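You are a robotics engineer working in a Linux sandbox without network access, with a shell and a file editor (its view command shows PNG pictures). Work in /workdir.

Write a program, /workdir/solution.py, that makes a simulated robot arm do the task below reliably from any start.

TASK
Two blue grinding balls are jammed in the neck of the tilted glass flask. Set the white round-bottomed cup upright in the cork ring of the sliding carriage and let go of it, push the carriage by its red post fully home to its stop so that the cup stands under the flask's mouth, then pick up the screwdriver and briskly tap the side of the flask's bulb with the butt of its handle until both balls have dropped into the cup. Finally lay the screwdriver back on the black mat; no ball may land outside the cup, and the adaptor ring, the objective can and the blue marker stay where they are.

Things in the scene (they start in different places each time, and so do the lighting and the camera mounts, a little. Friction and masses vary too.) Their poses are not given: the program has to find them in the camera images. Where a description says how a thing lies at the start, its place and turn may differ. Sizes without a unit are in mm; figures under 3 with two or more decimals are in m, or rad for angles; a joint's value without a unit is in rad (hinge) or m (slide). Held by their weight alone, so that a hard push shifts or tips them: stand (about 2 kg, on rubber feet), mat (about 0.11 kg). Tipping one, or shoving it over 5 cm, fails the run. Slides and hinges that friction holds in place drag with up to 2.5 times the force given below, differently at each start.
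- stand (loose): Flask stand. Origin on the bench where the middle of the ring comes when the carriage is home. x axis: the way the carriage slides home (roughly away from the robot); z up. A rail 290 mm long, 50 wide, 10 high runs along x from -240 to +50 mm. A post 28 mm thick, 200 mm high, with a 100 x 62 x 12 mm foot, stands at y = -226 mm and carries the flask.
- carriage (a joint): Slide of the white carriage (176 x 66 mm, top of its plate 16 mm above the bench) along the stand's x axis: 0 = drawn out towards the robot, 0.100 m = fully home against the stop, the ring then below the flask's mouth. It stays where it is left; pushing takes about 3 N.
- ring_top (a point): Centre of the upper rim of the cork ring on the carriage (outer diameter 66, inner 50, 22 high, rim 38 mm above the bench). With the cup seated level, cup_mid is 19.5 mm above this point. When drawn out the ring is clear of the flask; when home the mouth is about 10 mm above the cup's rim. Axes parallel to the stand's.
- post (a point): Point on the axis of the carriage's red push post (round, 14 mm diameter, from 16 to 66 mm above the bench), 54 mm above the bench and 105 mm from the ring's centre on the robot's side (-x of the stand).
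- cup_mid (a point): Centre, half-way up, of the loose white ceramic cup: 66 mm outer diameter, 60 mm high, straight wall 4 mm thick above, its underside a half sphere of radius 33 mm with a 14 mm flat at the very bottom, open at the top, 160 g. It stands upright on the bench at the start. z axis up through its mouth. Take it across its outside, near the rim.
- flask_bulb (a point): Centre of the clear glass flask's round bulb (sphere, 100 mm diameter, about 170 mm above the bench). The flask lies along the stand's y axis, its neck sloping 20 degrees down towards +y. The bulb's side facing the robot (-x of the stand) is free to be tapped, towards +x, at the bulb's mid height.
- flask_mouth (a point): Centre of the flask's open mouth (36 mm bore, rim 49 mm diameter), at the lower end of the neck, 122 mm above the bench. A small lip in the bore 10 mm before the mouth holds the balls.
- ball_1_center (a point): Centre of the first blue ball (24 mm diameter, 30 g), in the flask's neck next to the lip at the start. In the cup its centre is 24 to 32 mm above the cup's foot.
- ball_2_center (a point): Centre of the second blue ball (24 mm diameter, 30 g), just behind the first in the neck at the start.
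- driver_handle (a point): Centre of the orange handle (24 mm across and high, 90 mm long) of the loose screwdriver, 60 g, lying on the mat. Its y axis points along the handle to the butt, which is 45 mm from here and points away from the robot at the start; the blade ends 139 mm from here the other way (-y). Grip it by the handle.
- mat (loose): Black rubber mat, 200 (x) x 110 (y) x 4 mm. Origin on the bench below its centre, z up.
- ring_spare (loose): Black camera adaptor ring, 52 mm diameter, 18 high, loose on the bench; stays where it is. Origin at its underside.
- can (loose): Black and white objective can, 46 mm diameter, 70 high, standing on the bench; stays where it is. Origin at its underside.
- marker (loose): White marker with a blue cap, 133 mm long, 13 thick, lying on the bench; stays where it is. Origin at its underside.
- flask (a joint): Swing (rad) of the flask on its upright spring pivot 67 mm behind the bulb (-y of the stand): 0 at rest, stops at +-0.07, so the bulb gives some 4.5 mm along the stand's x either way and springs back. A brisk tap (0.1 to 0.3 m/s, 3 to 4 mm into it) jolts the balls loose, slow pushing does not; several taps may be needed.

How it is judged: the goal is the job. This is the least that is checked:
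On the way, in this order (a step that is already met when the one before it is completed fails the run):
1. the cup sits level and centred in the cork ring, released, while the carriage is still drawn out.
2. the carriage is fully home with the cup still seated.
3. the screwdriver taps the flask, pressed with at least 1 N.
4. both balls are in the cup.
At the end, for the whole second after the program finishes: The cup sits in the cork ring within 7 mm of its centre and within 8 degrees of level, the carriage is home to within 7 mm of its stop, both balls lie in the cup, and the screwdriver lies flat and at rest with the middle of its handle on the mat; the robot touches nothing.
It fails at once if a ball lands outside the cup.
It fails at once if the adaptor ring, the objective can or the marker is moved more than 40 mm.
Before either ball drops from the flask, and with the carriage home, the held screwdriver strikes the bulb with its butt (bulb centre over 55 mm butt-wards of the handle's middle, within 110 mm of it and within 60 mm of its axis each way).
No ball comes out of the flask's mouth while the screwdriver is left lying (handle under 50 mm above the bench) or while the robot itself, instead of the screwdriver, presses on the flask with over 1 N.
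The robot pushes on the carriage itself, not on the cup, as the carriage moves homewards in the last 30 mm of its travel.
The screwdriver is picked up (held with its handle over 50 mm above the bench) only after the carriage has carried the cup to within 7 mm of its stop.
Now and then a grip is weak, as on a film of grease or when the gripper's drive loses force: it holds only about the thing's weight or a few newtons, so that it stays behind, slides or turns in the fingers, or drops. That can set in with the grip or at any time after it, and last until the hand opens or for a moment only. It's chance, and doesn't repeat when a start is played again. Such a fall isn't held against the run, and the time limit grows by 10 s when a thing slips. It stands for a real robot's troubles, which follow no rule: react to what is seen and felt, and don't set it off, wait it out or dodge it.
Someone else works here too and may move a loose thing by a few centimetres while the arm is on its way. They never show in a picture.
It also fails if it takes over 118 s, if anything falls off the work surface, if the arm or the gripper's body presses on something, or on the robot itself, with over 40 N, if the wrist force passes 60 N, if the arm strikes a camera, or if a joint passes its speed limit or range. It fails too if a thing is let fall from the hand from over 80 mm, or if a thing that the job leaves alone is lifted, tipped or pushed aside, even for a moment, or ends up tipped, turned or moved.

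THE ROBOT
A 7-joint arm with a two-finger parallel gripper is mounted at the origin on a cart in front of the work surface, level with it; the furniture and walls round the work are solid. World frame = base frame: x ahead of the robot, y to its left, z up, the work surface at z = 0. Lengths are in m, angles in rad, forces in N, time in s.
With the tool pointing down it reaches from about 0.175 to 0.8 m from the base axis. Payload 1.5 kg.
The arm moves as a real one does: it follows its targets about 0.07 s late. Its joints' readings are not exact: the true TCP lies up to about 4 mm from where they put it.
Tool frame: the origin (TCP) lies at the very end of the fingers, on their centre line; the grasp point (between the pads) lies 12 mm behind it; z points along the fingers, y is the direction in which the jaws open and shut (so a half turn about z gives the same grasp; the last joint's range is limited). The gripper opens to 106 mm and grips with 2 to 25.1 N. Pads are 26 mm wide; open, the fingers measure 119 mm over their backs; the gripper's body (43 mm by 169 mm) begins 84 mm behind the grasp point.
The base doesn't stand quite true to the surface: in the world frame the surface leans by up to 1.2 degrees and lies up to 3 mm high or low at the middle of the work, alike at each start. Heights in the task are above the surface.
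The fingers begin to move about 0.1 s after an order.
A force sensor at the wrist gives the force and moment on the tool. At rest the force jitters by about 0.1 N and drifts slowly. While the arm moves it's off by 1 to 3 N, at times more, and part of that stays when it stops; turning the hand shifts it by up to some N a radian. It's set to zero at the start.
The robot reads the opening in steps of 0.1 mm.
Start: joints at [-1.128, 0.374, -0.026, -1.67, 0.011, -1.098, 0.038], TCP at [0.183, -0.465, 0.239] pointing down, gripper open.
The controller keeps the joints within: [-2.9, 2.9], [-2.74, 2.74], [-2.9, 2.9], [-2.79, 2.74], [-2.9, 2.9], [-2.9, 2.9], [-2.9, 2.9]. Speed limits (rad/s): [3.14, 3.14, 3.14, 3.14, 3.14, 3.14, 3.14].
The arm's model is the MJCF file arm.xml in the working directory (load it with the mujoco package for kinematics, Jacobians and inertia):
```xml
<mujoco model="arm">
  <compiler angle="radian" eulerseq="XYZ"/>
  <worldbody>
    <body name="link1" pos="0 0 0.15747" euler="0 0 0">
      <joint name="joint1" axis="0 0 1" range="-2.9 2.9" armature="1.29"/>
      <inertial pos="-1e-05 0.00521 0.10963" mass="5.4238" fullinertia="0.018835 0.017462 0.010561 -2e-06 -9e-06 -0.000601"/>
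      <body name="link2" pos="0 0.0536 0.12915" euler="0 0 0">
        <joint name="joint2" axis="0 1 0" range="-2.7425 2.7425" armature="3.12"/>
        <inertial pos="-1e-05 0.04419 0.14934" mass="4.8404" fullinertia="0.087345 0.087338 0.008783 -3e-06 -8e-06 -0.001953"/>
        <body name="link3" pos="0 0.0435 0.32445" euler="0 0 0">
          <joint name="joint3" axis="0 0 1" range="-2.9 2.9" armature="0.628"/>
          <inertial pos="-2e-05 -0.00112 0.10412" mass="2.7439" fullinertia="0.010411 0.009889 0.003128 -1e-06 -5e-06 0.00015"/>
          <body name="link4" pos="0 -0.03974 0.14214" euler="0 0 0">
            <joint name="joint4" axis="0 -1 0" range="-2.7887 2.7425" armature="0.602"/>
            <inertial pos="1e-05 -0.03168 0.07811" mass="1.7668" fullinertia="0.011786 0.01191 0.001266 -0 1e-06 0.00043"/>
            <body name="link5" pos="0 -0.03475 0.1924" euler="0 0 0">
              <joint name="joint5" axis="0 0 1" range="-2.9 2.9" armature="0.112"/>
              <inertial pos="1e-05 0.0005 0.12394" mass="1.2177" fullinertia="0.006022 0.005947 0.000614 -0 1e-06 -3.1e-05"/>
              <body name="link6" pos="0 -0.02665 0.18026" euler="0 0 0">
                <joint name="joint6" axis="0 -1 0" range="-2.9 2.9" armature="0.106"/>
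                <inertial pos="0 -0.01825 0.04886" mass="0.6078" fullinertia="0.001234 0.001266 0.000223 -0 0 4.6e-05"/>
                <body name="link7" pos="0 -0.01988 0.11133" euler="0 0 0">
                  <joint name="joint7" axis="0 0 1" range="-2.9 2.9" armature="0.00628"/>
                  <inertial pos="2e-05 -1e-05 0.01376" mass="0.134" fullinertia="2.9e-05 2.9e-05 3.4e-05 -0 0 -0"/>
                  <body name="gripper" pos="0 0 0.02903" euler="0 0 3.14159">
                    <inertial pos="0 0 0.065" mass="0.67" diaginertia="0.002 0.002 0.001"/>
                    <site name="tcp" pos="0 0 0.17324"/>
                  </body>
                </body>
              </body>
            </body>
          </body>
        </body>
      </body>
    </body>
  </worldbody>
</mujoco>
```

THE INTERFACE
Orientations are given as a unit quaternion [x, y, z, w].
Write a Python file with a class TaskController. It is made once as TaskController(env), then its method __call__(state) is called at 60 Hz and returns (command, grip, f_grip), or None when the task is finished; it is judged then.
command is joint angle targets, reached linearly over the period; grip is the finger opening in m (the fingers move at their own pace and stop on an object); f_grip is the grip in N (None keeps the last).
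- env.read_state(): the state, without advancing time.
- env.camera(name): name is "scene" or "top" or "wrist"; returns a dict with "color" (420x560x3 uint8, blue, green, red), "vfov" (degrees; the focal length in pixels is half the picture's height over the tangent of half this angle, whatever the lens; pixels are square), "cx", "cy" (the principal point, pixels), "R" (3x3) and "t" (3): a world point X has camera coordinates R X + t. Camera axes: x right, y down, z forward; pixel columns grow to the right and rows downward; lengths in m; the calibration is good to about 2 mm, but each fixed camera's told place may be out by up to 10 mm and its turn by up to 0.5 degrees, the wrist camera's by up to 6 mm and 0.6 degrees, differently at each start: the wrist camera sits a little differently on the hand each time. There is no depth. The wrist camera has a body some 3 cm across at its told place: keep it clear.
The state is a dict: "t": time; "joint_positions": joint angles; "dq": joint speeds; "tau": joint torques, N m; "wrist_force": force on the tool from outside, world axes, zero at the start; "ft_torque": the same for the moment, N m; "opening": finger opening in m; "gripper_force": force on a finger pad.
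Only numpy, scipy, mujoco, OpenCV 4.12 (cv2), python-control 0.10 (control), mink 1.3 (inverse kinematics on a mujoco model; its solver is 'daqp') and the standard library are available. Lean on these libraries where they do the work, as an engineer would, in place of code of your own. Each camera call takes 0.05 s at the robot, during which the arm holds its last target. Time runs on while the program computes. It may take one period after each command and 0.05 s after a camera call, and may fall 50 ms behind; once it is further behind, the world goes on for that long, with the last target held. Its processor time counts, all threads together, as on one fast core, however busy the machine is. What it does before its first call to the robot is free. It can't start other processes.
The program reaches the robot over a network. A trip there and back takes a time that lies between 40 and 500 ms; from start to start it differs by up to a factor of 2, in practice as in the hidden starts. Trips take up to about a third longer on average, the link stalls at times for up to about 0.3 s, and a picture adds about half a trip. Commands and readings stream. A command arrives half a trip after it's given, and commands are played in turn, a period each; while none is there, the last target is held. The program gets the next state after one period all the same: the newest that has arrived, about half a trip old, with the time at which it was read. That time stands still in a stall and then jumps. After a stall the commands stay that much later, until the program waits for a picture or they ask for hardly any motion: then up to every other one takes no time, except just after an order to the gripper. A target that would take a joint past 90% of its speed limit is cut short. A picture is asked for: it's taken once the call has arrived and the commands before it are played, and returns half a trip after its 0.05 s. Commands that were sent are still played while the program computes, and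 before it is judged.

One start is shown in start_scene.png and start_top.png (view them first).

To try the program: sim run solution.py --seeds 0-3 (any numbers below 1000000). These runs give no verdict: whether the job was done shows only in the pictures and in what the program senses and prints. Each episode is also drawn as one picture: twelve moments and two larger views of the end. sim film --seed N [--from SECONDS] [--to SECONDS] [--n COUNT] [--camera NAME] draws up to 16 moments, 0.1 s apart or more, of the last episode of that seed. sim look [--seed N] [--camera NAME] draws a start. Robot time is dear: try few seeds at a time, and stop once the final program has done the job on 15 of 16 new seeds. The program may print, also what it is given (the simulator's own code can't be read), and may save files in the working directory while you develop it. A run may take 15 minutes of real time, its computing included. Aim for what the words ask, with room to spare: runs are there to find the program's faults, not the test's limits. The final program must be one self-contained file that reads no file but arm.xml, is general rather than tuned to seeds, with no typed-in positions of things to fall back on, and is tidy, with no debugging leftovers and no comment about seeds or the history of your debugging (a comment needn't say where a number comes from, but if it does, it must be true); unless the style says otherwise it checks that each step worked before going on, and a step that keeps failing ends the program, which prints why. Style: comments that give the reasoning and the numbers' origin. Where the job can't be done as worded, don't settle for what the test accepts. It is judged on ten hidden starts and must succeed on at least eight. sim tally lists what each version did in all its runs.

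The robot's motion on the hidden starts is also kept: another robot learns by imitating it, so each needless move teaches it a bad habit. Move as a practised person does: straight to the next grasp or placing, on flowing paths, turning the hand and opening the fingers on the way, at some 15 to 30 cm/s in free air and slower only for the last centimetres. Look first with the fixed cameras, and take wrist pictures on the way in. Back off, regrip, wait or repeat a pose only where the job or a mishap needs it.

View /workdir/start_scene.png

View /workdir/start_top.png

```bash
cd /workdir; ls -la; cat arm.xml | head -5; sim --help; sim run --help; sim look --help; sim film --help; nproc; python -V
```

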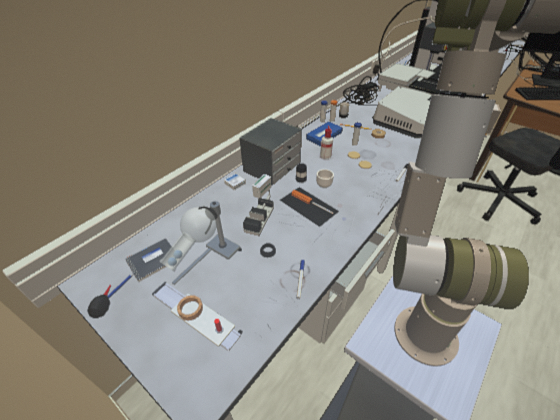

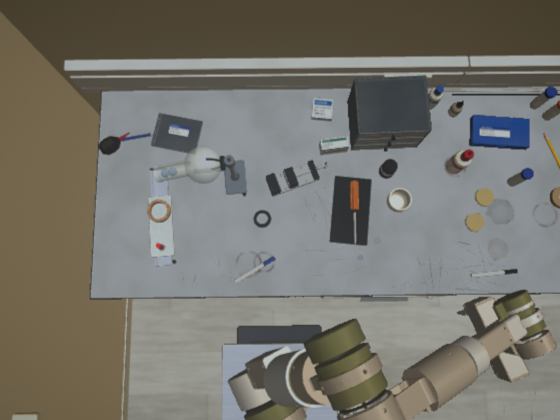

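```text
total 596
drwxr-xr-x  3 agent agent   4096 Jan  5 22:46 .
drwxr-xr-x 23 root  root    4096 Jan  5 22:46 ..
-rw-r--r--  1 agent agent   2411 Jan  1  1970 arm.xml
drwxr-xr-x  2 agent agent   4096 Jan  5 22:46 pics
-rw-r--r--  1 agent agent 358721 Jan  1  1970 start_scene.png
-rw-r--r--  1 agent agent 233267 Jan  1  1970 start_top.png
<mujoco model="arm">
  <compiler angle="radian" eulerseq="XYZ"/>
  <worldbody>
    <body name="link1" pos="0 0 0.15747" euler="0 0 0">
      <joint name="joint1" axis="0 0 1" range="-2.9 2.9" armature="1.29"/>
usage: sim [-h] {run,look,film,tally} ...

positional arguments:
  {run,look,film,tally}

options:
  -h, --help            show this help message and exit
usage: sim run [-h] [--seeds SEEDS] [--film] program

positional arguments:
  program

options:
  -h, --help     show this help message and exit
  --seeds SEEDS
  --film
usage: sim look [-h] [--seed SEED] [--camera CAMERA]

options:
  -h, --help       show this help message and exit
  --seed SEED
  --camera CAMERA
usage: sim film [-h] [--seed SEED] [--from START] [--to STOP] [--n N]
                [--camera CAMERA]

options:
  -h, --help       show this help message and exit
  --seed SEED
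  --from START
  --to STOP
  --n N
  --camera CAMERA
4
Python 3.13.15
```

```bash
cd /workdir; python -c "
import cv2
a=cv2.imread('start_top.png')[80:300,90:440];b=cv2.imread('start_scene.png')[140:360,60:410]
import numpy as np
cv2.imwrite('z.png',cv2.resize(np.vstack([a,b]),None,fx=4,fy=4,interpolation=cv2.INTER_CUBIC))"; sim look --seed 1; sim look --seed 1 --camera wrist;  sim look --seed 2 --camera top; ls pics; sim tally
```

View /workdir/z.png

```text
picture: /workdir/pics/look_1.png
picture: /workdir/pics/look_2.png
picture: /workdir/pics/look_3.png
look_1.png
look_2.png
look_3.png
no runs yet
```

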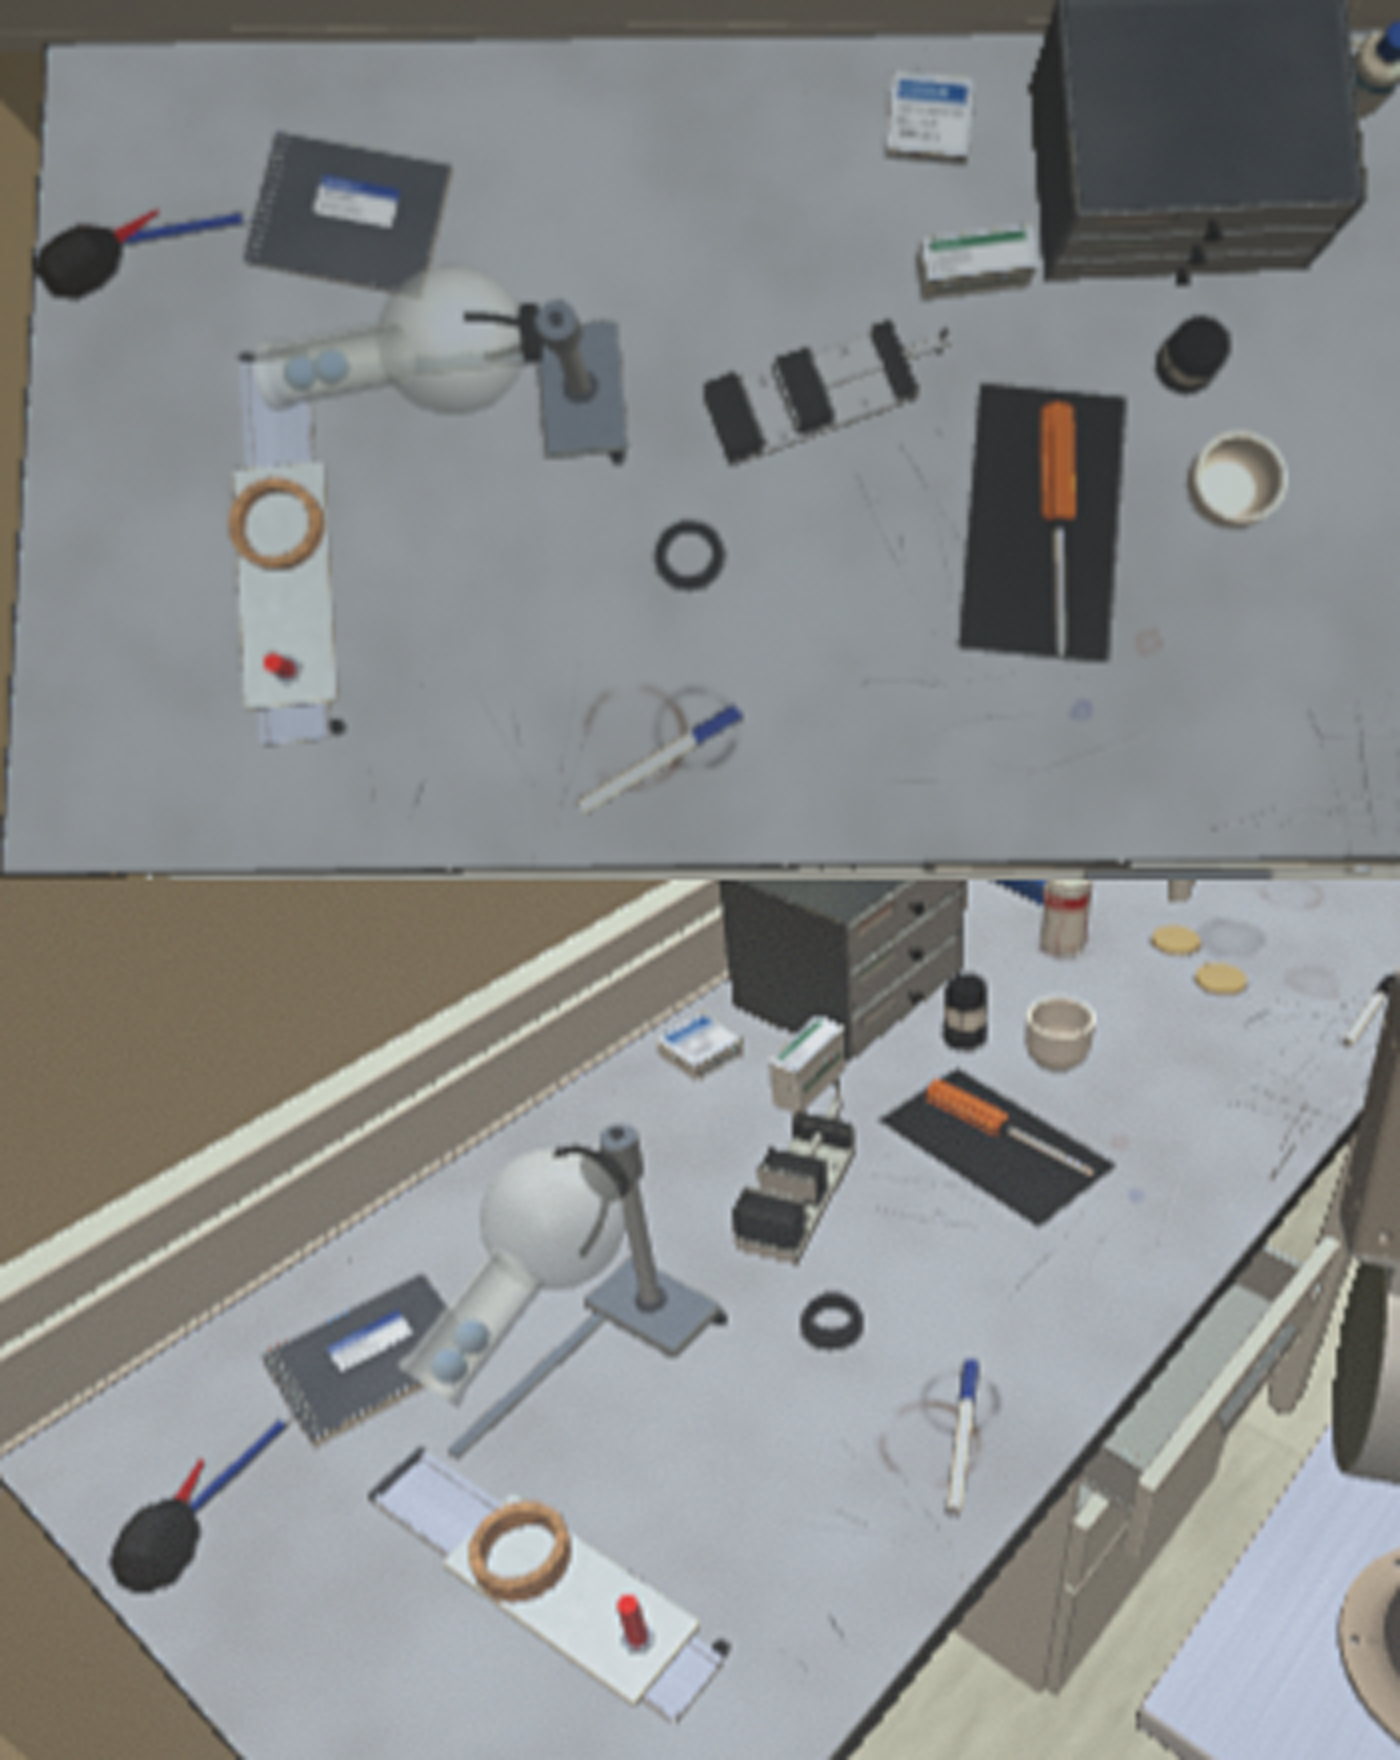

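View /workdir/pics/look_1.png

View /workdir/pics/look_2.png

View /workdir/pics/look_3.png

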